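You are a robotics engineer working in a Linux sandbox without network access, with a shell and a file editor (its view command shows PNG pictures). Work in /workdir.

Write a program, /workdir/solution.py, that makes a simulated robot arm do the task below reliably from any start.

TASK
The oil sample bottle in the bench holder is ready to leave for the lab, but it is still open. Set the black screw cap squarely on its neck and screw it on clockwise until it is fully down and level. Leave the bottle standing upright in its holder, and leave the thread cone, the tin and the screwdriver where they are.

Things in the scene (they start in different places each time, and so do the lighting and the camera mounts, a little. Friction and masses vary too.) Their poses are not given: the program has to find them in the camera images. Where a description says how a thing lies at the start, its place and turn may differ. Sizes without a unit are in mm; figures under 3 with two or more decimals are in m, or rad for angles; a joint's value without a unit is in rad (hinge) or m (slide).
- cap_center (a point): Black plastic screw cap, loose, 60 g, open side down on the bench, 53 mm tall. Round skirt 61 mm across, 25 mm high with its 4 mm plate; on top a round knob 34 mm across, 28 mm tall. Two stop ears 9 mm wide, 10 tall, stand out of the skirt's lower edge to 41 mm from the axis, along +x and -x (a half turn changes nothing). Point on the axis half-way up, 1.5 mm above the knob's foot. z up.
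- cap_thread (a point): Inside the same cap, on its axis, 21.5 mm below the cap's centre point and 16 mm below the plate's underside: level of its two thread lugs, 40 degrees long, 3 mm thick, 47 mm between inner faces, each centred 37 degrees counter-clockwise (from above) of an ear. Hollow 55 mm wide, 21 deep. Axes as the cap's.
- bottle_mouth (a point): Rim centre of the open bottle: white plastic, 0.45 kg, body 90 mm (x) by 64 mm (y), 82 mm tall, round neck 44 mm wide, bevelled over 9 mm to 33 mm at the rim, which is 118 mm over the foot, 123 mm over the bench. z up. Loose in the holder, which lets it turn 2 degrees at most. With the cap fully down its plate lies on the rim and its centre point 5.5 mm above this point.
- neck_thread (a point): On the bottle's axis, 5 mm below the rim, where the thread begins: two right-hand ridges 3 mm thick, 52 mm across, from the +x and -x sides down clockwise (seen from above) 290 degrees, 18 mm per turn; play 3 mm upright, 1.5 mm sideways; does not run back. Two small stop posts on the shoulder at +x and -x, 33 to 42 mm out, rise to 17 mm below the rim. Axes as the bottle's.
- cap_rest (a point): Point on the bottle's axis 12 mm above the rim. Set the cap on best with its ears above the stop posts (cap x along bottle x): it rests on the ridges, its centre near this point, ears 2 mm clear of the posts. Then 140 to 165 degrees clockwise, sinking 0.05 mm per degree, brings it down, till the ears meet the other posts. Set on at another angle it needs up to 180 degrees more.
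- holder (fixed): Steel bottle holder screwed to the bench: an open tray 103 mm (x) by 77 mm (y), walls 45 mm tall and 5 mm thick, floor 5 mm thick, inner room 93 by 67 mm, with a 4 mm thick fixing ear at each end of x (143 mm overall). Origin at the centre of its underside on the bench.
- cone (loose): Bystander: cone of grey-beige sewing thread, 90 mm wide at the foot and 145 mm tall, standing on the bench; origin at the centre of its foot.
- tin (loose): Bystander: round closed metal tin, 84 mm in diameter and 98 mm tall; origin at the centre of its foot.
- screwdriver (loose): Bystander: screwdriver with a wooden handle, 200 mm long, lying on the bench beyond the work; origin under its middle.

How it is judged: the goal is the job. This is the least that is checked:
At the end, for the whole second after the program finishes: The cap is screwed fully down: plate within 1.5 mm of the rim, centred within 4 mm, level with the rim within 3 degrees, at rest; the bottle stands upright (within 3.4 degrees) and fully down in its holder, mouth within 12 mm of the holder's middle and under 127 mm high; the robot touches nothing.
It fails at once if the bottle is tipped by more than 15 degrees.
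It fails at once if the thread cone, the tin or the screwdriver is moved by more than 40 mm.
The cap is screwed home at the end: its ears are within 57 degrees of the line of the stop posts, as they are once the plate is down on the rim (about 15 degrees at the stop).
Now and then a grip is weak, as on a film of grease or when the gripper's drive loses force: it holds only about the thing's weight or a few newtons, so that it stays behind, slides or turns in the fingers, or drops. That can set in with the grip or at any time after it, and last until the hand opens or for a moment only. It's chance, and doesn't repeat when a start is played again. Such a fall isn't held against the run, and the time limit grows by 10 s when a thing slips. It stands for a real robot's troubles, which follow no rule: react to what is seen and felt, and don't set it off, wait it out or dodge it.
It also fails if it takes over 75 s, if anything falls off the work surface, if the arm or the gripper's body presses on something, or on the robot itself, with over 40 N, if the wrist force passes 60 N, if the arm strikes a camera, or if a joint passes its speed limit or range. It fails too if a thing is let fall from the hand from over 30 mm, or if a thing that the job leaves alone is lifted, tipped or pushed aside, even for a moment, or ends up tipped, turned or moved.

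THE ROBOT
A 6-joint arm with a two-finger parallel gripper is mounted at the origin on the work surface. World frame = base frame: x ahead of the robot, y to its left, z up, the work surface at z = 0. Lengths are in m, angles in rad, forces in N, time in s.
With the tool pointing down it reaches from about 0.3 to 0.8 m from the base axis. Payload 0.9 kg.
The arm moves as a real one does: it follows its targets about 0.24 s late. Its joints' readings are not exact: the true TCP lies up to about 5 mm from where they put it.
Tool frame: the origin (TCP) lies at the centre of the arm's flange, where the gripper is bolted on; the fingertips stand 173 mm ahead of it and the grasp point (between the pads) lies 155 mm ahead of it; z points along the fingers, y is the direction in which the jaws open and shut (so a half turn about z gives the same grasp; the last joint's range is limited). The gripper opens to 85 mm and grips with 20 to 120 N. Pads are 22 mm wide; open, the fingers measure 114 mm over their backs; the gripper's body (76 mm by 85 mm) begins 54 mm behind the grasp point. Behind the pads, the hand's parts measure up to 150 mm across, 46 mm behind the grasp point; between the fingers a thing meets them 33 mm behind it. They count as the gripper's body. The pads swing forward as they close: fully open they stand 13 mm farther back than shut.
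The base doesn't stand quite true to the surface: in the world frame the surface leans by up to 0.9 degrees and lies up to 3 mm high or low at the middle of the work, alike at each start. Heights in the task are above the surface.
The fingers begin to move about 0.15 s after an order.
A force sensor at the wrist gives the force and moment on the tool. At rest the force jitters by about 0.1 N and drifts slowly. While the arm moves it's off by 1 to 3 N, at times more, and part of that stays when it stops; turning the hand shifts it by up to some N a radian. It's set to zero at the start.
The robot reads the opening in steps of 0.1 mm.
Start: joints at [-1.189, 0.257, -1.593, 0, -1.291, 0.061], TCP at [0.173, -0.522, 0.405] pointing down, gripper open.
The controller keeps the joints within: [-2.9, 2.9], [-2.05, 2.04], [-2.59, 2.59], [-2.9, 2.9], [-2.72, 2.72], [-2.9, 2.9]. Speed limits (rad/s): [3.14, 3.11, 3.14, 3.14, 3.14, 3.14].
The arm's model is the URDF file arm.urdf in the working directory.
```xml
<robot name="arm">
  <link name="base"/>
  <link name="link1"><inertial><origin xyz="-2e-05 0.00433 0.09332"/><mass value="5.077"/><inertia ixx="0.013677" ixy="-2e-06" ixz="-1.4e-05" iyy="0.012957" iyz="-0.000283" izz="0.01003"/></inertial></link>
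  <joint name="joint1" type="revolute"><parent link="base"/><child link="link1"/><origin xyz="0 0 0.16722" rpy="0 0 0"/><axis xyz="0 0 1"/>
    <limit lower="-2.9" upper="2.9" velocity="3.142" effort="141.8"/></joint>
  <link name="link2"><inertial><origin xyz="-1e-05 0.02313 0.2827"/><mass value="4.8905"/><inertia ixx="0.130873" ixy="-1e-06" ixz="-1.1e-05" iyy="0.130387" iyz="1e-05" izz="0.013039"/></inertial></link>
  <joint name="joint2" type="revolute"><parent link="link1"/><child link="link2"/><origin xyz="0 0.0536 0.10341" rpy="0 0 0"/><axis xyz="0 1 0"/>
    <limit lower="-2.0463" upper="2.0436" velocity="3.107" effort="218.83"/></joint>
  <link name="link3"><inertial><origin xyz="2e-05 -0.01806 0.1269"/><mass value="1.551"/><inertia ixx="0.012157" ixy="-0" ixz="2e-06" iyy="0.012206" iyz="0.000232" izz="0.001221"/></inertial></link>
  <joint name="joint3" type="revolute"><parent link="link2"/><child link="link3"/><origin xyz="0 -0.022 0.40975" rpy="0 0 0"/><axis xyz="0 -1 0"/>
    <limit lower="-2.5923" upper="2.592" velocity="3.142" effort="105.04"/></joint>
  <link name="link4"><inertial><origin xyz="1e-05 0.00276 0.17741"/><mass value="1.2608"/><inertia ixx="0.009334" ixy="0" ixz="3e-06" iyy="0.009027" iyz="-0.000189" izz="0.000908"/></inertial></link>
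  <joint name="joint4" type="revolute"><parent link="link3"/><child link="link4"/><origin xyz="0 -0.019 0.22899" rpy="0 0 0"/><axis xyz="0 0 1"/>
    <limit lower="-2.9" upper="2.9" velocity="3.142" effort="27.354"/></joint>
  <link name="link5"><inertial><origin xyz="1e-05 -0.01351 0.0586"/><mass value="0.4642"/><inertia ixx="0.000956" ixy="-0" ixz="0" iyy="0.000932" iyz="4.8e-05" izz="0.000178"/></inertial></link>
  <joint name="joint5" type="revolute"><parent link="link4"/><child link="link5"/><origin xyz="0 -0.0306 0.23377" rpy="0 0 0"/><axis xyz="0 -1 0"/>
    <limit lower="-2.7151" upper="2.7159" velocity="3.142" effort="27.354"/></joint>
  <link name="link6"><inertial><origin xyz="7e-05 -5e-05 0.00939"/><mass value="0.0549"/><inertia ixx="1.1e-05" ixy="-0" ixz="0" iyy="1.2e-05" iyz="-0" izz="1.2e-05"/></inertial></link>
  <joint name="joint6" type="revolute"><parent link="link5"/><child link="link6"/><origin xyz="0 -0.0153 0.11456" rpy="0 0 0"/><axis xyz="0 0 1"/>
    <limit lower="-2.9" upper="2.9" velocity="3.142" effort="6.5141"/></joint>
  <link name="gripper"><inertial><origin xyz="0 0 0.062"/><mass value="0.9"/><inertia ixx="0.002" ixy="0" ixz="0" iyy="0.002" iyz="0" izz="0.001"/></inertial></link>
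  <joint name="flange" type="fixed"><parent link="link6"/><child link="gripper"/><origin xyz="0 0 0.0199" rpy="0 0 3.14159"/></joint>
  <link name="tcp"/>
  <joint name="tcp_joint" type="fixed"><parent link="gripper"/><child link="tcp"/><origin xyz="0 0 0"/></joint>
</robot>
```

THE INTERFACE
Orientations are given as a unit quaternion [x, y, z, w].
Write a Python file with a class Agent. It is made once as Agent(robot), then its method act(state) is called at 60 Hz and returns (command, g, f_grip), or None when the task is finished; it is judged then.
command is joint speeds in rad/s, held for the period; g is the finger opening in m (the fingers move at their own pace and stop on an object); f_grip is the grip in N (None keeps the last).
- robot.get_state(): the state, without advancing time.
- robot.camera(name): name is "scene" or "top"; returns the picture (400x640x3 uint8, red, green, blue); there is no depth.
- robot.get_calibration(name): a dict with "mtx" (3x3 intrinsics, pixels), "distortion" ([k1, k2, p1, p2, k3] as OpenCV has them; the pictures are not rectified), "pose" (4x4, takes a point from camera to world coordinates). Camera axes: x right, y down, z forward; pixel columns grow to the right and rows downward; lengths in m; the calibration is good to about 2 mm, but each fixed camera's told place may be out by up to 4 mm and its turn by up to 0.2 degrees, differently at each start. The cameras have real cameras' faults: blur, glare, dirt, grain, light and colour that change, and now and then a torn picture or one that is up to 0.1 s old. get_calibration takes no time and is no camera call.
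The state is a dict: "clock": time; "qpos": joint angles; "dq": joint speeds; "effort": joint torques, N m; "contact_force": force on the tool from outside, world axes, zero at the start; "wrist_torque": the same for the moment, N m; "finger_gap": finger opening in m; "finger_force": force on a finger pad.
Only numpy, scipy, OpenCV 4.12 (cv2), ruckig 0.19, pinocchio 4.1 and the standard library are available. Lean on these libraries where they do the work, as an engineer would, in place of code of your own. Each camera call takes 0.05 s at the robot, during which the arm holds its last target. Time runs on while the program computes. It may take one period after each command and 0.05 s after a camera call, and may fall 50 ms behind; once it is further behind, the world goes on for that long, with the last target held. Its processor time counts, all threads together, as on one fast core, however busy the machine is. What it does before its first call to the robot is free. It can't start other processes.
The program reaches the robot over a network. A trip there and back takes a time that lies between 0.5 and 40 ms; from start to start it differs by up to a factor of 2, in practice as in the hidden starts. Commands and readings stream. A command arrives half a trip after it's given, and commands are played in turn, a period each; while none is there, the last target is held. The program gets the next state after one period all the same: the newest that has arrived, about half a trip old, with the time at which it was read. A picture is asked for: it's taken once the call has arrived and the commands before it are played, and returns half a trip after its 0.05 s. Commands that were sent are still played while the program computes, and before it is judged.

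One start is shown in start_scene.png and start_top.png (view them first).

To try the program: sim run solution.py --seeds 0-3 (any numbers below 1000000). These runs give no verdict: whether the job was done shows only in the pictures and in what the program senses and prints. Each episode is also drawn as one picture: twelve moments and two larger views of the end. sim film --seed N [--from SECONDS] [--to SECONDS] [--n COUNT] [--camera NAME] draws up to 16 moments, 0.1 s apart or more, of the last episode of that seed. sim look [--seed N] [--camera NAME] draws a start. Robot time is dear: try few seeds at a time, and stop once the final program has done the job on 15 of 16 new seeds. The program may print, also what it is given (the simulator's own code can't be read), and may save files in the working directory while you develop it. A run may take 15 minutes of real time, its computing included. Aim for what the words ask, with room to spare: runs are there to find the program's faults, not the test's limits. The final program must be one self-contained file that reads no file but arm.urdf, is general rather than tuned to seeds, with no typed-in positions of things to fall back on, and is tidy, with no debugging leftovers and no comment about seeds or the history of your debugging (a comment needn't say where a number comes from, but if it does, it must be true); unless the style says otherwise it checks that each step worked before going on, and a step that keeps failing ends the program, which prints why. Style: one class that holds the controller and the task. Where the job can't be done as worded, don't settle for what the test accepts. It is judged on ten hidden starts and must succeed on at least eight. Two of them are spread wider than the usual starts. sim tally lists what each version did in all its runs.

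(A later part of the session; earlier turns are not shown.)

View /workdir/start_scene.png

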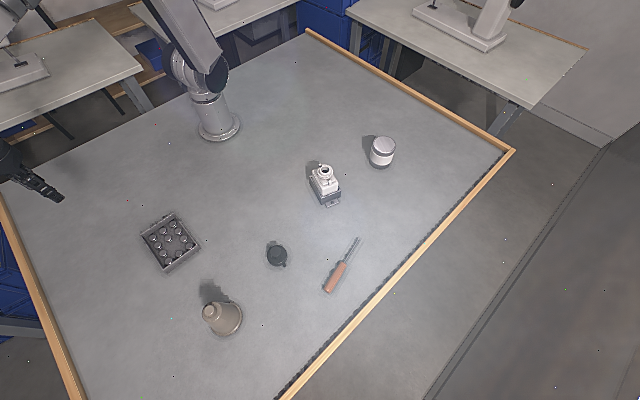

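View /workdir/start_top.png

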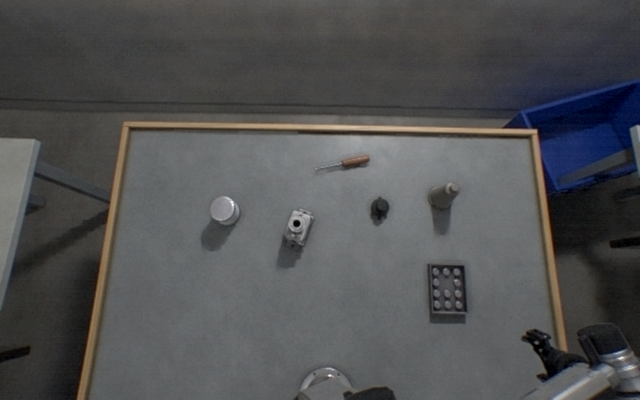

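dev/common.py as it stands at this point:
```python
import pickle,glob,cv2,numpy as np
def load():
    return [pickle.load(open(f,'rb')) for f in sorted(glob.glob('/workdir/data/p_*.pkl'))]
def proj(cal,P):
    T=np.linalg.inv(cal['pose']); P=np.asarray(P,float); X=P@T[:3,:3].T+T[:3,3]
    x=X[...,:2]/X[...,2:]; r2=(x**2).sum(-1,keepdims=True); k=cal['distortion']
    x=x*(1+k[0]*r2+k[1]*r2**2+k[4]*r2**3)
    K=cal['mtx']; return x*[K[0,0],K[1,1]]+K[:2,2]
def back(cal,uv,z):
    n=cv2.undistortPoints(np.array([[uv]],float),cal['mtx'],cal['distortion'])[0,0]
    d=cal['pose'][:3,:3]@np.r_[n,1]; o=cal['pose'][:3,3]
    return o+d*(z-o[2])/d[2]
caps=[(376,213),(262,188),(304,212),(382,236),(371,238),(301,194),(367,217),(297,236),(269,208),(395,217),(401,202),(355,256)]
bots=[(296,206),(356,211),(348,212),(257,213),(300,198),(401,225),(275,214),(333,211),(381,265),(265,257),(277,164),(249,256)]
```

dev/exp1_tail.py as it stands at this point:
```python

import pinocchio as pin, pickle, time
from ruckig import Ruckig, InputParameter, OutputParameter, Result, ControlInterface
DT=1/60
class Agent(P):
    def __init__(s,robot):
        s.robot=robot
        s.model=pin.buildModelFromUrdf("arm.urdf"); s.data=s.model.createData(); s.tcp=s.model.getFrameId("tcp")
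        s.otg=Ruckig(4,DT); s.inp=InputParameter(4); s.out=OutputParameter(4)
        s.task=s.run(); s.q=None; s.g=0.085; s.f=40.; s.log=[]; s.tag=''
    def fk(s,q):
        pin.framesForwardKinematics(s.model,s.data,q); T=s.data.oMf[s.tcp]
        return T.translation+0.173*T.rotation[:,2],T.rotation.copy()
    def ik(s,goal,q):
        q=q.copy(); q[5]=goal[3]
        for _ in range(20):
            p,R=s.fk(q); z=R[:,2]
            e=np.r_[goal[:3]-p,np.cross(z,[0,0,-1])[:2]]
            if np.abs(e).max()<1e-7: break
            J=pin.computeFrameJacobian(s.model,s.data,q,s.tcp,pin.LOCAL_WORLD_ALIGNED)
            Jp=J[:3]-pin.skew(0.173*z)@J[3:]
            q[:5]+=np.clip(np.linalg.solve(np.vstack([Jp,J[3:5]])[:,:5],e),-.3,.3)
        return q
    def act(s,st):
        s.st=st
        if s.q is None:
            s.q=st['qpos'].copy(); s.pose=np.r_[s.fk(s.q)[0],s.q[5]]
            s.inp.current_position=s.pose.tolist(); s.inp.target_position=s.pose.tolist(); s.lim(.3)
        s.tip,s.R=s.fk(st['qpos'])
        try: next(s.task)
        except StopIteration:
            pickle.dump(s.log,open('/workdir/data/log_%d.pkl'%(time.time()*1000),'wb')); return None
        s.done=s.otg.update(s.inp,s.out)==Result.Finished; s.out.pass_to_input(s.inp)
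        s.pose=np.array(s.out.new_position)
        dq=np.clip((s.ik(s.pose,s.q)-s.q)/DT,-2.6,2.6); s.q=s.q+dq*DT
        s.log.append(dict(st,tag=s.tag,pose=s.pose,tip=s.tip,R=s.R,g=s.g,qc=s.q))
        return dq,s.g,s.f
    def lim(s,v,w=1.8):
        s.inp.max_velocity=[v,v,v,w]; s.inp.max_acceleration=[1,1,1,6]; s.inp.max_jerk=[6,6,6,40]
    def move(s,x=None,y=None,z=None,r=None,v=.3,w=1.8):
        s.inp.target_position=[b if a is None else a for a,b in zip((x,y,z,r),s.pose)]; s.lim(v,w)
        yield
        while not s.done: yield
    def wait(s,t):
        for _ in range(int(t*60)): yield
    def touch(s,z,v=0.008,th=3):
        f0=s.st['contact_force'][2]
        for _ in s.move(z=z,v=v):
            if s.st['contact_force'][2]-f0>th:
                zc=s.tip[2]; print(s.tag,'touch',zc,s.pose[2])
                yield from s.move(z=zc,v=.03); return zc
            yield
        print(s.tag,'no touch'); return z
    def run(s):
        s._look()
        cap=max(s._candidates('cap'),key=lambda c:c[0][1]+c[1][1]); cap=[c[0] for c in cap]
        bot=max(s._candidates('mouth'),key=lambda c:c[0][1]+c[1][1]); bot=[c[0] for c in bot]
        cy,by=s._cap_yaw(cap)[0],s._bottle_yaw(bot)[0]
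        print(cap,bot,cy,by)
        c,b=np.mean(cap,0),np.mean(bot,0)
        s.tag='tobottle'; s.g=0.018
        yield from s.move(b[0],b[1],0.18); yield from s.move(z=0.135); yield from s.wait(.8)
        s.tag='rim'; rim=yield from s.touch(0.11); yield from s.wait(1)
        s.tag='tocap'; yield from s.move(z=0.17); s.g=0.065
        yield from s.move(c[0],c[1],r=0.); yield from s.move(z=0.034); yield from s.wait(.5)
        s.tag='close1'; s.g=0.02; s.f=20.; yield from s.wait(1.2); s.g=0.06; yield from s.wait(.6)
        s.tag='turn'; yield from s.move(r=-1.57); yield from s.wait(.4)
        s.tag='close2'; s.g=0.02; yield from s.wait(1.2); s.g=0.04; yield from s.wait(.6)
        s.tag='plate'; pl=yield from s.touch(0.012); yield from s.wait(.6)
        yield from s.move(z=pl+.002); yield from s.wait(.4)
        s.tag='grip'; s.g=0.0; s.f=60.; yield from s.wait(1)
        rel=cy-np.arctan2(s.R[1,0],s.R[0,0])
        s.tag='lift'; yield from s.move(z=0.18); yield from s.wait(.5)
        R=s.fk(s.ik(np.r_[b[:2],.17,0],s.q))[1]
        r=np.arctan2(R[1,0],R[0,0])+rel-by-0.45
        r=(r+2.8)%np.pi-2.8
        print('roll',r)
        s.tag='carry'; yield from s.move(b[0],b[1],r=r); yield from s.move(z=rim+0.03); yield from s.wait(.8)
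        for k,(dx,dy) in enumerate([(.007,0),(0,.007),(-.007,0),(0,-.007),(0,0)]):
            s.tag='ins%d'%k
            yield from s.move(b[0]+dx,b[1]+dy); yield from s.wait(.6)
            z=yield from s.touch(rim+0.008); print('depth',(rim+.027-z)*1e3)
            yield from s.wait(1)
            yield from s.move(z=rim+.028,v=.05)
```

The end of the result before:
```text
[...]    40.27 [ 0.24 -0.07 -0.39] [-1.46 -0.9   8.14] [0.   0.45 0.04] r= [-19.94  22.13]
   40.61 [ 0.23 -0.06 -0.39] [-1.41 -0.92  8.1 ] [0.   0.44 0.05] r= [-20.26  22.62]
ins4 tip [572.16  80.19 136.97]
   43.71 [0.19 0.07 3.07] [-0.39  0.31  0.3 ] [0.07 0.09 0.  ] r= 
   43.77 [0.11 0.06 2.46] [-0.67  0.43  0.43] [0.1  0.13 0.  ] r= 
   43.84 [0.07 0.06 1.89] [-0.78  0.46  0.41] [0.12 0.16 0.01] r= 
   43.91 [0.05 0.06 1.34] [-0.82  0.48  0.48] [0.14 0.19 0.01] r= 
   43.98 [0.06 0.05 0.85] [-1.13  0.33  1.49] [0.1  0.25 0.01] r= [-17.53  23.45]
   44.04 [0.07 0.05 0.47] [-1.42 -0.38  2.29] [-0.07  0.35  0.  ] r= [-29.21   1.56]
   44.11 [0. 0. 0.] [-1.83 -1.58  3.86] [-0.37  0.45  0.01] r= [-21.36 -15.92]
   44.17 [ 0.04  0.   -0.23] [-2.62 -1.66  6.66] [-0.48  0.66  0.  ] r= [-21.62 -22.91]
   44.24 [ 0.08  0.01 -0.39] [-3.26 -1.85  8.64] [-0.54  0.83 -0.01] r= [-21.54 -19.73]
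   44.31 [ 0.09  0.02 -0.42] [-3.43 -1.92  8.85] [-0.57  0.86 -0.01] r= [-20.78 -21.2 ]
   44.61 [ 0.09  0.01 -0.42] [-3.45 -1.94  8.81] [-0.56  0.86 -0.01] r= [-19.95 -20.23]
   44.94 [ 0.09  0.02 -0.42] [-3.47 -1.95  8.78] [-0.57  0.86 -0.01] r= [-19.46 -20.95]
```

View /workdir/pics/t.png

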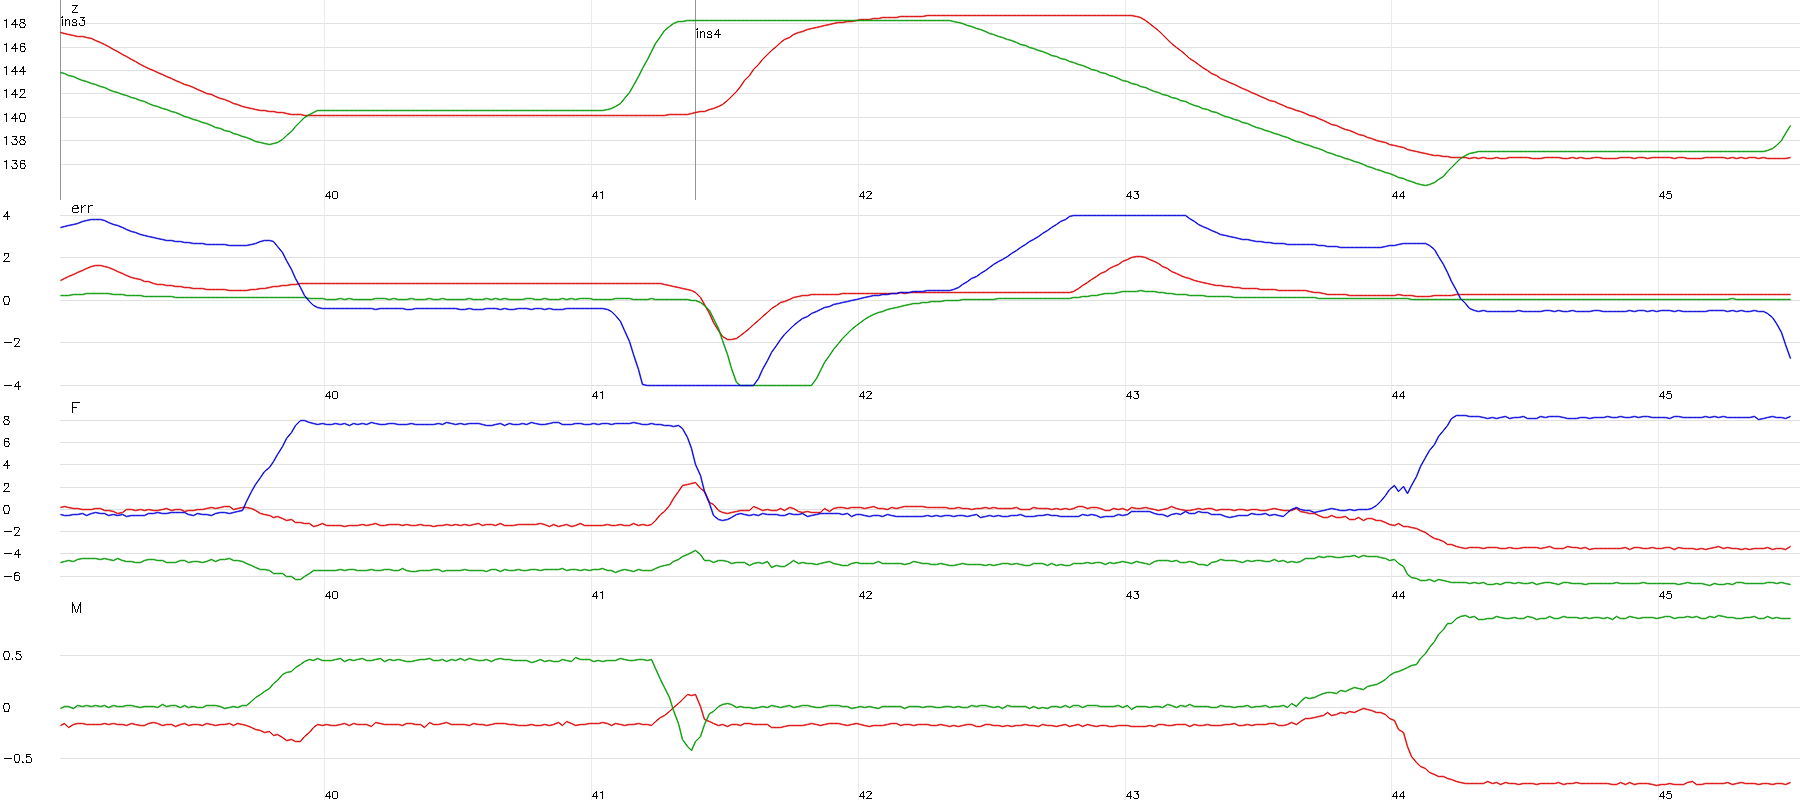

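```bash
cd /workdir; cat > solution.py <<'E'
"""Screws the black cap onto the sample bottle.

The cameras find things to within a few millimetres; the rest is done by feel.
The hand touches the rim for its height, centres the cap between the fingers,
works it onto the neck guided by the wrist moment, and turns it to the stop.
Hand positions are those of the shut fingertips, with the tool pointing down.
"""
from collections import deque

import cv2
import numpy as np
import pinocchio as pin
from ruckig import InputParameter, OutputParameter, Result, Ruckig, Synchronization

DT = 1 / 60
TIME_LIMIT = 75.0
ATTEMPTS = 4

# Arm and hand
TIP_AHEAD = 0.173
ROLL_LIMIT = 2.8
MAX_JOINT_SPEED = 2.6
HAND_HALF_SIZE = np.array([0.025, 0.075])
TRAVEL_HEIGHT = 0.185
WIDE_GAP, LOOSE_GAP, FEELER_GAP = 0.064, 0.038, 0.022
LIGHT_GRIP, FIRM_GRIP = 20.0, 40.0
TOUCH_FORCE, BUMP_FORCE = 3.0, 20.0

# Cap and bottle. A depth is that of the cap's lower edge below the rim.
RIM_HEIGHT = 0.123
SKIRT_HEIGHT, CAP_HEIGHT, KNOB_WIDTH = 0.025, 0.053, 0.034
RIDGE_DEPTH, SEATED_DEPTH, HOME_DEPTH = 0.0035, 0.0115, 0.021
PITCH = 0.018 / (2 * np.pi)
SET_ON_LEAD = np.radians(15)
TURN_TO_STOP = np.radians(165)
STOP_TORQUE = 0.3

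# Vision. An outline is a list of level circles: (radius, height, part facing the camera).
CAMERAS = ("top", "scene")
SEARCH_X, SEARCH_Y = (0.26, 0.82), (-0.52, 0.52)
OUTLINES = {
    "cap": ("grey", [(0.0305, 0.001, "near"), (0.0305, SKIRT_HEIGHT, "far")]),
    "mouth": ("grey", [(0.0125, RIM_HEIGHT, "all")]),
    "tin": ("colour", [(0.042, 0.0, "near"), (0.042, 0.098, "all")]),
    "cone": ("blueness", [(0.045, 0.0, "near"), (0.034, 0.06, "flanks"), (0.024, 0.123, "far")]),
}
# Level rectangles of holder and bottle: (half length, half width, height).
BOTTLE_BOXES = [(0.0515, 0.0385, 0.0), (0.0515, 0.0385, 0.045), (0.045, 0.032, 0.085)]
# Radius of each thing at the height of the finger links when the hand takes the cap.
OBSTACLE_RADIUS = {"mouth": 0.056, "tin": 0.042, "cone": 0.036}


class Agent:
    """Controller and task. The steps are generators that yield once per control period;
    a step that fails raises RuntimeError with the reason."""

    def __init__(self, robot):
        self.model = pin.buildModelFromUrdf("arm.urdf")
        self.data = self.model.createData()
        self.tcp = self.model.getFrameId("tcp")
        self.robot = robot
        self.otg = Ruckig(4, DT)
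        self.otg_in, self.otg_out = InputParameter(4), OutputParameter(4)
        self.otg_in.max_acceleration = [1.2, 1.2, 1.2, 8.0]
        self.otg_in.max_jerk = [10.0, 10.0, 10.0, 60.0]
        self.otg_in.synchronization = Synchronization.Phase
        self.q_target = None
        self.opening, self.grip = WIDE_GAP, LIGHT_GRIP
        self.wrenches = deque(maxlen=8)
        self.carrying = False
        self.task = self._job()

    # ------------------------------------------------------------------ control

    def act(self, state):
        self.state = state
        self.tip, self.hand_yaw = self._tip_pose(state["qpos"])
        self.wrenches.append(np.r_[state["contact_force"], state["wrist_torque"]])
        if self.q_target is None:
            self.q_target = np.array(state["qpos"], float)
            self.target = np.r_[self.tip, self.q_target[5]]
            self.park = self.target.copy()
            self.otg_in.current_position = self.target.tolist()
            self._aim()
        try:
            next(self.task)
        except StopIteration:
            return None
        except RuntimeError as reason:
            print(f"Stopped: {reason}")
            return None
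        self.arrived = self.otg.update(self.otg_in, self.otg_out) == Result.Finished
        self.otg_out.pass_to_input(self.otg_in)
        self.target = np.array(self.otg_out.new_position)
        speeds = (self._joints_for(self.target) - self.q_target) / DT
        speeds /= max(1.0, np.abs(speeds).max() / MAX_JOINT_SPEED)
        self.q_target += speeds * DT
        return speeds, self.opening, self.grip

    def _tip_pose(self, q):
        """Fingertip position and the heading of the tool's x axis."""
        pin.framesForwardKinematics(self.model, self.data, q)
        tool = self.data.oMf[self.tcp]
        axes = tool.rotation
        return tool.translation + TIP_AHEAD * axes[:, 2], np.arctan2(axes[1, 0], axes[0, 0])

    def _joints_for(self, target):
        """Joint angles for a target (x, y, z, last joint) with the tool pointing down."""
        q = np.r_[self.q_target[:5], target[3]]
        for _ in range(30):
            tip, _ = self._tip_pose(q)
            axis = self.data.oMf[self.tcp].rotation[:, 2].copy()
            error = np.r_[target[:3] - tip, -axis[1], axis[0]]
            if np.abs(error).max() < 1e-7:
                return q
            jac = pin.computeFrameJacobian(self.model, self.data, q, self.tcp, pin.LOCAL_WORLD_ALIGNED)
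            jac[:3] -= pin.skew(TIP_AHEAD * axis) @ jac[3:]
            q[:5] += np.linalg.solve(jac[:5, :5], error).clip(-0.3, 0.3)
        return self.q_target.copy()

    def _roll_for(self, xy, yaw):
        """Angle of the last joint, to a half turn, that gives the hand this heading at xy."""
        q = self._joints_for(np.r_[xy, TRAVEL_HEIGHT, 0.0])
        return self._tip_pose(q)[1] - yaw

    def _wrench(self, samples=3):
        return np.mean(list(self.wrenches)[-samples:], axis=0)

    def _aim(self, xy=None, z=None, roll=None, speed=0.45, turn_speed=2.0):
        """Set the goal of the motion; what isn't given stays as it is."""
        goal = self.target.copy()
        for part, value in ((slice(0, 2), xy), (2, z), (3, roll)):
            if value is not None:
                goal[part] = value
        self.otg_in.target_position = goal.tolist()
        self.otg_in.max_velocity = [speed, speed, speed, turn_speed]
        self.arrived = False

    def _tick(self):
        """Let one period pass, watching the grip while the cap hangs in it."""
        yield
        if self.carrying:
            if not self._knob_between_fingers():
                raise RuntimeError("the cap left the fingers")
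            if self.state["finger_force"] < self.grip / 4:
                raise RuntimeError("the grip went weak")

    def _wait(self, seconds):
        for _ in range(round(seconds / DT)):
            yield from self._tick()

    def _move(self, within=0.002, **goal):
        """Move, and wait until the arm has all but caught up. Stops at a bump."""
        rest = self._wrench()[:3]
        self._aim(**goal)
        overdue = 0.0
        while overdue < 0.6:
            yield from self._tick()
            force = self._wrench()[:3]
            if min(np.linalg.norm(force - rest), np.linalg.norm(force)) > BUMP_FORCE:
                self._aim(xy=self.tip[:2], z=self.tip[2])
                raise RuntimeError("the hand bumped into something")
            if self.arrived:
                overdue += DT
                if (np.linalg.norm(self.tip - self.target[:3]) < within
                        and abs(self.state["qpos"][5] - self.target[3]) < 20 * within):
                    return

    def _touch(self, floor, speed=0.012):
        """Lower the hand until it rests on something. Returns the load, or None at the floor."""
        rest = self._wrench(8)
        self._aim(z=floor, speed=speed)
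        while not self.arrived:
            yield from self._tick()
            if self._wrench()[2] - rest[2] > TOUCH_FORCE:
                self._aim(z=self.tip[2], speed=0.05)
                yield from self._wait(0.3)
                load = self._wrench(6) - rest
                if load[2] > TOUCH_FORCE:
                    return load
                self._aim(z=floor, speed=speed)
        return None

    def _knob_between_fingers(self):
        return abs(self.state["finger_gap"] - KNOB_WIDTH) < 0.005

    def _open(self, gap):
        self.carrying = False
        self.opening = gap
        for _ in range(round(1.0 / DT)):
            yield
            if abs(self.state["finger_gap"] - gap) < 0.001:
                return

    def _close(self, grip):
        """Close on the knob. Returns whether the grip is sound."""
        self.opening, self.grip = 0.0, grip
        yield from self._wait(0.2)
        gaps = deque(maxlen=8)
        while len(gaps) < gaps.maxlen or max(gaps) - min(gaps) > 0.0005:
            yield
            gaps.append(self.state["finger_gap"])
        if not self._knob_between_fingers():
            raise RuntimeError(f"the fingers closed to {gaps[-1] * 1e3:.0f} mm, not on the knob")
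        return self.state["finger_force"] > grip / 2

    # ------------------------------------------------------------------- vision

    def _look(self, frames=5):
        """Take steady, undistorted pictures at twice the size, on a logarithmic scale."""
        self.views = []
        for name in CAMERAS:
            calibration = self.robot.get_calibration(name)
            shots = [self.robot.camera(name) for _ in range(frames)]
            total = np.sum(shots, axis=0, dtype=np.float32)
            picture = (total - np.max(shots, axis=0) - np.min(shots, axis=0)) / (frames - 2)
            mtx = np.array([[2, 0, 0.5], [0, 2, 0.5], [0, 0, 1]]) @ calibration["mtx"]
            maps = cv2.initUndistortRectifyMap(
                calibration["mtx"], calibration["distortion"], None, mtx,
                (2 * picture.shape[1], 2 * picture.shape[0]), cv2.CV_32FC1)
            colour = cv2.remap(np.log(picture + 25), *maps, cv2.INTER_CUBIC)
            colour = cv2.GaussianBlur(colour, (0, 0), 0.8)
            self.views.append({
                "colour": colour,
                "grey": cv2.transform(colour, np.ones((1, 3)) / 3),
                "blueness": cv2.GaussianBlur(4 * (colour[..., 2] - colour[..., 0]), (0, 0), 1.5),
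                "eye": calibration["pose"][:3, 3],
                "projection": mtx @ np.linalg.inv(calibration["pose"])[:3],
            })

    @staticmethod
    def _sample(view, layer, centres, offsets):
        """Picture values at every centre (rows) plus every offset (columns), in world points."""
        matrix, shift = view["projection"][:, :3], view["projection"][:, 3]
        rows, columns = np.float32(centres @ matrix.T + shift), np.float32(offsets @ matrix.T)
        u, v, w = (rows[:, i, None] + columns[:, i] for i in range(3))
        return cv2.remap(view[layer], u / w, v / w, cv2.INTER_LINEAR, borderMode=cv2.BORDER_REPLICATE)

    @staticmethod
    def _spokes(count):
        angles = np.linspace(0, 2 * np.pi, count, endpoint=False)
        return np.c_[np.cos(angles), np.sin(angles), np.zeros(count)]

    @staticmethod
    def _grid(xs, ys):
        x, y = np.meshgrid(xs, ys, indexing="ij")
        return np.c_[x.ravel(), y.ravel(), np.zeros(x.size)]

    def _edges(self, view, layer, centres, points, normals, reach, softness):
        """Evidence, from -1 to 1, for an edge at each point: in colour any step along the
        normal counts, in the other layers the value must rise outwards."""
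        def step(direction):
            return (self._sample(view, layer, centres, points + reach * direction)
                    - self._sample(view, layer, centres, points - reach * direction))

        if layer != "colour":
            return np.tanh(step(normals) / softness)
        across, along = (np.sqrt(cv2.transform(step(direction) ** 2, np.ones((1, 3)) / 3))
                         for direction in (normals, np.cross([0, 0, 1], normals)))
        return (across - along) / (across + along + softness / 3)

    def _outline_score(self, view, thing, centres, reach, softness, count=48):
        layer, circles = OUTLINES[thing]
        normals = self._spokes(count)
        sight = (view["eye"] - centres) * [1, 1, 0]
        facing = sight @ normals.T / (np.linalg.norm(sight, axis=1, keepdims=True) + 1e-9)
        seen = {"near": facing > 0, "far": facing <= 0, "flanks": np.abs(facing + 0.3) < 0.4,
                "all": np.ones_like(facing, bool)}
        total = weight = 0
        for radius, height, part in circles:
            points = radius * normals + [0, 0, height]
            total += (seen[part] * self._edges(view, layer, centres, points, normals, reach, softness)).sum(1)
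            weight += seen[part].sum(1)
        return total / weight

    def _fit(self, thing, guess):
        """Fit an outline near a guess of its foot, in each view by itself, since the cameras'
        errors differ. Returns the spot per view, their weighted mean and the mean score."""
        spots, scores = [], []
        for view in self.views:
            spot = guess
            for span, reach, softness in ((0.012, 0.004, 0.25), (0.002, 0.0025, 0.5)):
                shifts = np.linspace(-span, span, 13)
                centres = spot + self._grid(shifts, shifts)
                spot = centres[self._outline_score(view, thing, centres, reach, softness).argmax()]
            spots.append(spot)
            scores.append(self._outline_score(view, thing, spot[None], 0.004, 0.15)[0])
        weights = np.clip(np.array(scores) / max(*scores, 0.01) - 0.6, 0.001, 0.2)
        return {"spots": spots, "xy": np.average(spots, 0, weights)[:2], "score": np.mean(scores)}

    def _candidates(self, thing, taken=(), count=4):
        """Fits at the likeliest places on the bench, away from the places already taken."""
        xs, ys = np.arange(*SEARCH_X, 0.006), np.arange(*SEARCH_Y, 0.006)
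        grid = self._grid(xs, ys)
        top, scene = (self._outline_score(view, thing, grid, 0.006, 0.2, 16).reshape(len(xs), -1)
                      for view in self.views)
        score = (top + cv2.dilate(scene, np.ones((5, 5), np.uint8))).ravel()
        for xy in taken:
            score[np.linalg.norm(grid[:, :2] - xy, axis=1) < 0.05] = -np.inf
        fits = []
        for _ in range(count):
            guess = grid[score.argmax()]
            score[np.linalg.norm(grid - guess, axis=1) < 0.04] = -np.inf
            fits.append(self._fit(thing, guess))
        return fits

    def _fit_bottle_yaw(self, mouth):
        """Add the heading of the bottle's long side to a fit of its mouth, and that score."""
        sides = np.array([[1, 0, 0], [0, 1, 0], [-1, 0, 0], [0, -1, 0]])
        points = np.array([(side + t * np.cross([0, 0, 1], side)) * [half_x, half_y, 0] + [0, 0, z]
                           for half_x, half_y, z in BOTTLE_BOXES for side in sides
                           for t in np.linspace(-0.8, 0.8, 9)])
        normals = np.tile(np.repeat(sides, 9, axis=0), (len(BOTTLE_BOXES), 1))
        yaws = np.radians(np.arange(-90, 90, 2))
        turns = [pin.rpy.rpyToMatrix(0, 0, yaw) for yaw in yaws]
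        points, normals = (np.vstack([array @ turn.T for turn in turns]) for array in (points, normals))
        score = 0
        for view, spot in zip(self.views, mouth["spots"]):
            edges = self._edges(view, "colour", spot[None], points, normals, 0.003, 0.2)
            seen = (points[:, 2] == points[:, 2].max()) | (normals @ (view["eye"] - spot) > 0)
            score += np.average(edges.reshape(len(yaws), -1), 1, seen.reshape(len(yaws), -1))
        return dict(mouth, yaw=yaws[score.argmax()], score=mouth["score"] * score.max() / 2)

    def _fit_cap_yaw(self, cap):
        """Add the heading of the ears to a fit of the cap: they are darker than both their sides."""
        spokes = self._spokes(120)
        score = 0
        for view, spot in zip(self.views, cap["spots"]):
            ring = np.mean([self._sample(view, "grey", spot[None], radius * spokes + [0, 0, z])[0]
                            for radius in (0.036, 0.039) for z in (0.004, 0.009)], axis=0)
            dip = np.minimum(np.roll(ring, 6), np.roll(ring, -6)) - ring
            score += dip.clip(-0.05, None).reshape(2, -1).sum(0)
        return dict(cap, yaw=score.argmax() * 2 * np.pi / len(spokes))

    @staticmethod
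    def _best(fits):
        return max(fits, key=lambda fit: fit["score"])

    def _survey(self):
        """Find the bottle, the cap and the things to keep clear of."""
        for _ in range(ATTEMPTS):
            self._look()
            self.bottle = self._best(map(self._fit_bottle_yaw, self._candidates("mouth")))
            cap = self._find_cap()
            if self.bottle["score"] > 0.15 and cap:
                break
        else:
            raise RuntimeError("can't make out the open bottle and the cap")
        self.neck_xy = self.bottle["xy"].copy()
        self.obstacles = {"mouth": self.bottle["xy"]}
        for thing in ("tin", "cone"):
            taken = [cap["xy"], *self.obstacles.values()]
            self.obstacles[thing] = self._best(self._candidates(thing, taken))["xy"]
        return cap

    def _find_cap(self):
        """The cap on the bench or on the neck, whichever fits better; None if neither does."""
        on_neck = self._fit("cap", np.r_[self.bottle["xy"], RIM_HEIGHT - HOME_DEPTH + 0.004])
        on_bench = self._best(self._candidates("cap", [self.bottle["xy"]]))
        mouth_open = self._fit("mouth", np.r_[self.bottle["xy"], 0.0])["score"] > 0.9
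        cap = dict(on_bench, on_neck=False) if mouth_open else dict(on_neck, on_neck=True)
        return self._fit_cap_yaw(cap) if cap["score"] > 0.62 else None

    # --------------------------------------------------------------------- task

    def _job(self):
        cap = self._survey()
        yield from self._feel_rim()
        for _ in range(ATTEMPTS):
            screwed = False
            try:
                yield from self._take(cap)
                if not cap["on_neck"] or self._depth() < SEATED_DEPTH:
                    yield from self._set_on()
                yield from self._screw()
                screwed = True
            except RuntimeError as reason:
                print(f"{self.state['clock']:.1f} s: {reason}")
            yield from self._let_go(cap)
            if screwed and self.state["clock"] > TIME_LIMIT - 8:
                print("The cap was felt to reach its stop; there is no time left to look at it.")
                return
            yield from self._move(xy=self.park[:2], z=self.park[2], within=0.01)
            self._look()
            cap = self._find_cap()
            if cap is None:
                raise RuntimeError("the cap is neither on the neck nor standing on the bench")
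            if screwed and cap["on_neck"]:
                off_posts = np.degrees(self._half_turn(cap["yaw"] - self.bottle["yaw"]))
                print(f"The cap is screwed down, its ears {off_posts:.0f} degrees from the posts.")
                return
        raise RuntimeError(f"the cap is not on after {ATTEMPTS} attempts")

    @staticmethod
    def _half_turn(angle, middle=0.0):
        """The angle, changed by half turns to lie nearest to the middle."""
        return (angle - middle + np.pi / 2) % np.pi - np.pi / 2 + middle

    def _depth(self):
        """Depth of the cap's edge below the rim, with the fingertips on its plate."""
        return self.rim_z + SKIRT_HEIGHT - self.tip[2]

    def _feel_rim(self):
        self.opening = FEELER_GAP
        yield from self._move(xy=self.neck_xy, z=TRAVEL_HEIGHT, within=0.01)
        yield from self._move(z=RIM_HEIGHT + 0.012)
        if (yield from self._touch(RIM_HEIGHT - 0.016)) is None:
            raise RuntimeError("felt no rim where the bottle was seen")
        self.rim_z = self.tip[2]
        yield from self._move(z=TRAVEL_HEIGHT, within=0.02)

    def _clearance(self, xy, yaw):
        """Room between the open hand at xy and the nearest obstacle."""
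        axes = np.array([[np.cos(yaw), np.sin(yaw)], [-np.sin(yaw), np.cos(yaw)]])
        return min(np.linalg.norm(np.maximum(np.abs(axes @ (place - xy)) - HAND_HALF_SIZE, 0))
                   - OBSTACLE_RADIUS[thing] for thing, place in self.obstacles.items())

    def _set_on_roll(self, ear_angle):
        """The last joint's angle for setting the cap on, with the ears at ear_angle in the hand."""
        roll = self._roll_for(self.neck_xy, self.bottle["yaw"] + SET_ON_LEAD - ear_angle)
        return self._half_turn(roll, np.pi / 2 - ROLL_LIMIT)

    def _plan_grasps(self, cap, xy):
        """Two grasps a quarter turn apart, as angles of the last joint, and the room the hand
        has while it turns between them. The second leaves travel for the whole screwing."""
        zero = self._roll_for(xy, 0.0)
        plans = []
        for last in np.radians(np.arange(-150, 151, 10)):
            set_on = self._set_on_roll(cap["yaw"] - (zero - last))
            spare = ROLL_LIMIT - set_on - SET_ON_LEAD - TURN_TO_STOP
            for first in (last - np.pi / 2, last + np.pi / 2):
                if abs(first) > ROLL_LIMIT:
                    continue
                room = [1.0] if cap["on_neck"] else [self._clearance(xy, zero - roll)
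                                                     for roll in np.linspace(first, last, 7)]
                merit = (min(room[0], room[-1], 0.04) + min(*room, 0.04) / 2 + min(spare - 0.6, 0) / 50
                         - (abs(first - self.target[3]) + abs(set_on - last)) / 1000)
                plans.append((merit, first, last, min(room)))
        return max(plans)[1:]

    def _take(self, cap):
        """Centre and square the cap with two crossed grasps, then grip it for good."""
        if cap["on_neck"]:
            xy, foot = self.neck_xy + cap["xy"] - self.bottle["xy"], self.rim_z - 0.010
        else:
            xy, foot = cap["xy"], self.rim_z - RIM_HEIGHT
        first, last, room = self._plan_grasps(cap, xy)
        above, grasp_z = foot + CAP_HEIGHT + 0.008, foot + SKIRT_HEIGHT + 0.010
        self.opening = WIDE_GAP
        yield from self._move(xy=xy, z=max(TRAVEL_HEIGHT, above), roll=first, within=0.004)
        yield from self._move(z=above, within=0.01)
        if (yield from self._touch(grasp_z, speed=0.04)) is not None:
            raise RuntimeError("the fingers landed on something above the cap's plate")
        yield from self._close(LIGHT_GRIP)
        yield from self._open(WIDE_GAP)
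        if room < 0.015:
            yield from self._move(z=TRAVEL_HEIGHT, within=0.01)
            yield from self._move(roll=last)
            yield from self._move(z=grasp_z)
        else:
            yield from self._move(roll=last)
        yield from self._close(LIGHT_GRIP)
        yield from self._grip_on_plate()
        self.ear_angle = cap["yaw"] - self.hand_yaw
        self.taken_at = np.r_[self.tip, self.target[3]]

    def _grip_on_plate(self):
        """Grip the knob with the fingertips resting on the plate, which fixes the cap's height."""
        for _ in range(ATTEMPTS):
            yield from self._open(LOOSE_GAP)
            yield from self._wait(0.15)
            if (yield from self._touch(self.tip[2] - 0.026)) is None:
                raise RuntimeError("felt no plate under the fingertips")
            if (yield from self._close(FIRM_GRIP)):
                return
            print(f"{self.state['clock']:.1f} s: weak grip, gripping again")
            yield from self._open(LOOSE_GAP)
            yield from self._move(z=self.tip[2] + 0.005)
        raise RuntimeError("the grip stays weak")

    def _set_on(self):
        """Bring the cap over the neck and work it down onto the thread."""
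        self.carrying = True
        hover = self.rim_z + SKIRT_HEIGHT + 0.003
        yield from self._move(z=TRAVEL_HEIGHT, speed=0.3, within=0.01)
        yield from self._move(xy=self.neck_xy, roll=self._set_on_roll(self.ear_angle), speed=0.3)
        if (yield from self._touch(hover, speed=0.04)) is not None:
            raise RuntimeError("the cap has slid down in the fingers")
        yield from self._wait(0.2)
        for _ in range(7):
            load = yield from self._touch(self.rim_z + SKIRT_HEIGHT - HOME_DEPTH - 0.005)
            if load is None:
                raise RuntimeError("the cap met no neck")
            depth = self._depth()
            if depth > SEATED_DEPTH:
                return
            self.neck_xy = self.neck_xy + self._centring_step(load, depth)
            yield from self._move(z=self.tip[2] + 0.005, within=0.003)
            yield from self._move(xy=self.neck_xy)
            yield from self._wait(0.15)
        raise RuntimeError("the cap won't drop onto the thread")

    @staticmethod
    def _centring_step(load, depth):
        """The skirt has caught on the neck: move towards the point that carries the load.
        It catches on the highest part of a ridge, so the overlap lies clockwise of that point."""
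        lever = TIP_AHEAD + SKIRT_HEIGHT
        direction = np.arctan2(load[3] - lever * load[1], -load[4] - lever * load[0])
        if depth > RIDGE_DEPTH + 0.002:
            direction -= np.radians(30)
        length = 0.007 if depth < RIDGE_DEPTH / 2 else 0.0035
        return length * np.array([np.cos(direction), np.sin(direction)])

    def _screw(self):
        """Turn the cap until its ears meet the posts, taking a new grip as often as needed."""
        self.carrying = False
        for _ in range(ATTEMPTS):
            stopped = yield from self._turn()
            if stopped and self._depth() > HOME_DEPTH - 0.0025:
                return
            if stopped:
                print(f"{self.state['clock']:.1f} s: the thread binds, backing off")
                yield from self._move(roll=max(self.target[3] - 0.8, -ROLL_LIMIT))
            else:
                print(f"{self.state['clock']:.1f} s: no stop felt, gripping again")
            yield from self._open(LOOSE_GAP + 0.008)
            yield from self._move(z=self.tip[2] + 0.006, roll=np.pi / 2 - ROLL_LIMIT - 0.5)
            yield from self._grip_on_plate()
        raise RuntimeError("the cap won't screw down to its stop")

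    def _turn(self):
        """Turn clockwise, following the thread down. Returns whether the cap came to a stop."""
        start, z = self.target[3], self.tip[2] - 0.001
        to_plate = max(HOME_DEPTH - self._depth(), 0.0) / PITCH
        end = min(start + to_plate + np.radians(90), ROLL_LIMIT)
        lowest = self.rim_z + SKIRT_HEIGHT - HOME_DEPTH - 0.002
        overdue, previous = 0.0, start
        rest = self._wrench(8)
        while overdue < 0.4 and self.state["finger_force"] > self.grip / 4:
            roll, wrench = self.target[3], self._wrench()
            if wrench[5] - rest[5] > STOP_TORQUE:
                self._aim(roll=self.state["qpos"][5])
                yield from self._wait(0.3)
                return True
            if wrench[2] < rest[2] + 4.0:
                z = max(z - PITCH * (roll - previous), lowest)
            previous = roll
            self._aim(z=z, roll=end, speed=0.02, turn_speed=1.0 if roll - start < to_plate else 0.5)
            overdue += DT * (roll > end - 0.01)
            yield
        self._aim()
        return False

    def _let_go(self, cap):
        """Leave the cap resting on the neck or where it was taken, and lift the hand clear."""
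        if self.carrying and self._knob_between_fingers():
            self.carrying = False
            if np.linalg.norm(self.target[:2] - self.neck_xy) < 0.02:
                floor = self.rim_z + SKIRT_HEIGHT - HOME_DEPTH
                yield from self._move(xy=self.neck_xy, z=max(self.target[2], self.tip[2] + 0.004))
            else:
                floor = self.taken_at[2] - 0.005
                yield from self._move(xy=self.taken_at[:2], roll=self.taken_at[3], speed=0.3)
                yield from self._move(z=min(self.target[2], floor + 0.035), speed=0.2)
            yield from self._touch(floor, speed=0.025)
        yield from self._open(WIDE_GAP)
        yield from self._move(z=TRAVEL_HEIGHT + 0.02, within=0.01)
E
cat > dev/wrap.py <<'E'


import pickle as _pk, time as _tm
_Base=Agent
class Agent(_Base):
    def __init__(s,robot):
        s.log=[]; s.looks=[]; s.fault=None
        super().__init__(robot)
    def _tag(s):
        g=s.task; names=[]
        while g is not None: names.append(g.gi_code.co_name); g=g.gi_yieldfrom
        return '/'.join(n[1:] for n in names[1:3])
    def _look(s,*a,**k):
        r=s.robot; d={}
        class R:
            def get_calibration(_,n): d[n+'_cal']=r.get_calibration(n); return d[n+'_cal']
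            def camera(_,n): im=r.camera(n); d.setdefault(n,[]).append(im); return im
        s.robot=R(); super()._look(*a,**k); s.robot=r; s.looks.append(d)
    def _find_cap(s):
        c=super()._find_cap()
        print('  cap',c and (c['xy'].round(4),round(c['score'],2),round(np.degrees(c['yaw'])),c['on_neck']),'bottle',s.bottle['xy'].round(4),round(s.bottle['score'],2),round(np.degrees(s.bottle['yaw'])))
        return c
    def _plan_grasps(s,cap,xy):
        p=super()._plan_grasps(cap,xy); print('  plan',np.round(p,3),'rim',round(s.rim_z,4),{k:v.round(3).tolist() for k,v in s.obstacles.items()}); return p
    def _centring_step(s,load,depth):
        st=super()._centring_step(load,depth); L=.198
        print('  t %.1f depth %.1f'%(s.state['clock'],depth*1e3),'F',load[:3].round(1),'r',(np.array([-load[4]-L*load[0],load[3]-L*load[1]])/load[2]*1e3).round(0),'step',(st*1e3).round(1)); return st
    def _turn(s):
        d0,r0,t0=s._depth(),s.state['qpos'][5],s.state['clock']
        r=yield from super()._turn()
        print('  t %.1f turn: depth %.1f -> %.1f, from %.0f by %.0f deg, stop %s'%(t0,d0*1e3,s._depth()*1e3,np.degrees(r0),np.degrees(s.state['qpos'][5]-r0),r),'neck-seen',((s.neck_xy-s.bottle['xy'])*1e3).round(1),'plate-rim %.1f'%((s.taken_at[2]-s.rim_z+.098)*1e3))
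        return r
    def act(s,st):
        out=super().act(st)
        if out is None:
            _pk.dump(dict(log=s.log,looks=s.looks),open('/workdir/data/log_%d.pkl'%(_tm.time()*1000),'wb'))
        else:
            if s.fault: out=s.fault(s,out)
            s.log.append(dict(st,tag=s._tag(),pose=s.target,tip=s.tip,g=out[1]))
        return out
E
cat > dev/go.sh <<'E'
#!/bin/bash
cd /workdir; cat solution.py dev/wrap.py $2 > dev/run.py; sim run dev/run.py --seeds $1
E
chmod +x dev/go.sh
cat > dev/tp2.py <<'E'
import sys,os,time; sys.path.insert(0,'/workdir'); os.chdir('/workdir')
from common import *
import solution as S
class R:
    def __init__(s,d): s.d=d; s.i=0
    def get_calibration(s,n): return s.d[n+'_cal']
    def camera(s,n): s.i+=1; return s.d[n][s.i%len(s.d[n])]
if __name__=='__main__':
  for k,d in enumerate(load()):
    a=S.Agent(R(d)); t=time.process_time(); cap=a._survey(); t=time.process_time()-t
    a.q_target=d['st']['qpos'].copy(); a.target=np.zeros(4)
    t2=time.process_time(); p=a._plan_grasps(cap,cap['xy']); t2=time.process_time()-t2
    print(k,'%.2f %.2f'%(t,t2),cap['xy'].round(3),round(cap['score'],2),round(np.degrees(cap['yaw'])),round(a.bottle['score'],2),round(np.degrees(a.bottle['yaw'])),{k:v.round(3).tolist() for k,v in a.obstacles.items()},np.round(p,3),
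     [round(float(f['score']),2) for f in a._candidates('cone',[cap['xy'],a.obstacles['tin'],a.obstacles['mouth']])])
E
cd dev; OMP_NUM_THREADS=1 python3 tp2.py
```

```text
0 1.45 0.06 [ 0.561 -0.188] 0.92 108 0.33 -42 {'mouth': [0.572, 0.08], 'tin': [0.595, 0.371], 'cone': [0.567, -0.389]} [ 0.    -1.571  0.087] [0.89, 0.37, 0.26, 0.32]
1 1.28 0.05 [0.663 0.221] 0.85 24 0.38 48 {'mouth': [0.556, -0.096], 'tin': [0.592, 0.341], 'cone': [0.658, -0.39]} [-2.443 -0.873  0.03 ] [0.88, 0.28, 0.26, 0.24]
2 1.36 0.07 [0.55 0.09] 0.98 147 0.38 2 {'mouth': [0.542, -0.061], 'tin': [0.633, 0.415], 'cone': [0.633, -0.397]} [-2.094 -0.524  0.031] [0.91, 0.3, 0.28, 0.3]
3 1.38 0.07 [ 0.47  -0.196] 0.87 51 0.37 -22 {'mouth': [0.567, 0.214], 'tin': [0.616, 0.387], 'cone': [0.632, -0.366]} [ 0.175 -1.396  0.12 ] [0.91, 0.27, 0.32, 0.34]
4 1.38 0.07 [ 0.493 -0.165] 0.96 174 0.32 -26 {'mouth': [0.594, 0.087], 'tin': [0.661, 0.345], 'cone': [0.616, -0.384]} [ 0.    -1.571  0.136] [0.89, 0.3, 0.31, 0.26]
5 1.27 0.07 [0.636 0.075] 0.79 90 0.47 -32 {'mouth': [0.481, -0.24], 'tin': [0.627, 0.385], 'cone': [0.662, -0.37]} [-0.698 -2.269  0.197] [0.88, 0.38, 0.4, 0.35]
6 1.51 0.08 [ 0.566 -0.158] 0.93 105 0.36 10 {'mouth': [0.542, 0.143], 'tin': [0.561, 0.441], 'cone': [0.631, -0.338]} [ 0.    -1.571  0.077] [0.84, 0.36, 0.25, 0.27]
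7 1.42 0.08 [0.497 0.099] 0.88 111 0.41 14 {'mouth': [0.572, -0.029], 'tin': [0.588, 0.35], 'cone': [0.645, -0.337]} [-1.047 -2.618  0.029] [0.82, 0.4, 0.31, 0.26]
8 1.27 0.06 [0.567 0.207] 0.94 144 0.44 -26 {'mouth': [0.409, -0.181], 'tin': [0.606, 0.385], 'cone': [0.626, -0.415]} [ 0.    -1.571  0.068] [0.91, 0.29, 0.31, 0.28]
9 1.18 0.07 [ 0.531 -0.258] 0.93 87 0.4 20 {'mouth': [0.436, 0.182], 'tin': [0.633, 0.421], 'cone': [0.546, -0.381]} [1.92  0.349 0.022] [0.79, 0.29, 0.33, 0.26]
10 1.26 0.07 [ 0.595 -0.284] 0.96 141 0.44 -38 {'mouth': [0.694, 0.141], 'tin': [0.6, 0.341], 'cone': [0.65, -0.382]} [-0.175  1.396  0.015] [0.91, 0.3, 0.27, 0.32]
11 1.26 0.07 [ 0.416 -0.109] 0.87 33 0.25 -22 {'mouth': [0.401, 0.247], 'tin': [0.632, 0.382], 'cone': [0.556, -0.398]} [ 0.524 -1.047  0.206] [0.66, 0.4, 0.31, 0.29]
```

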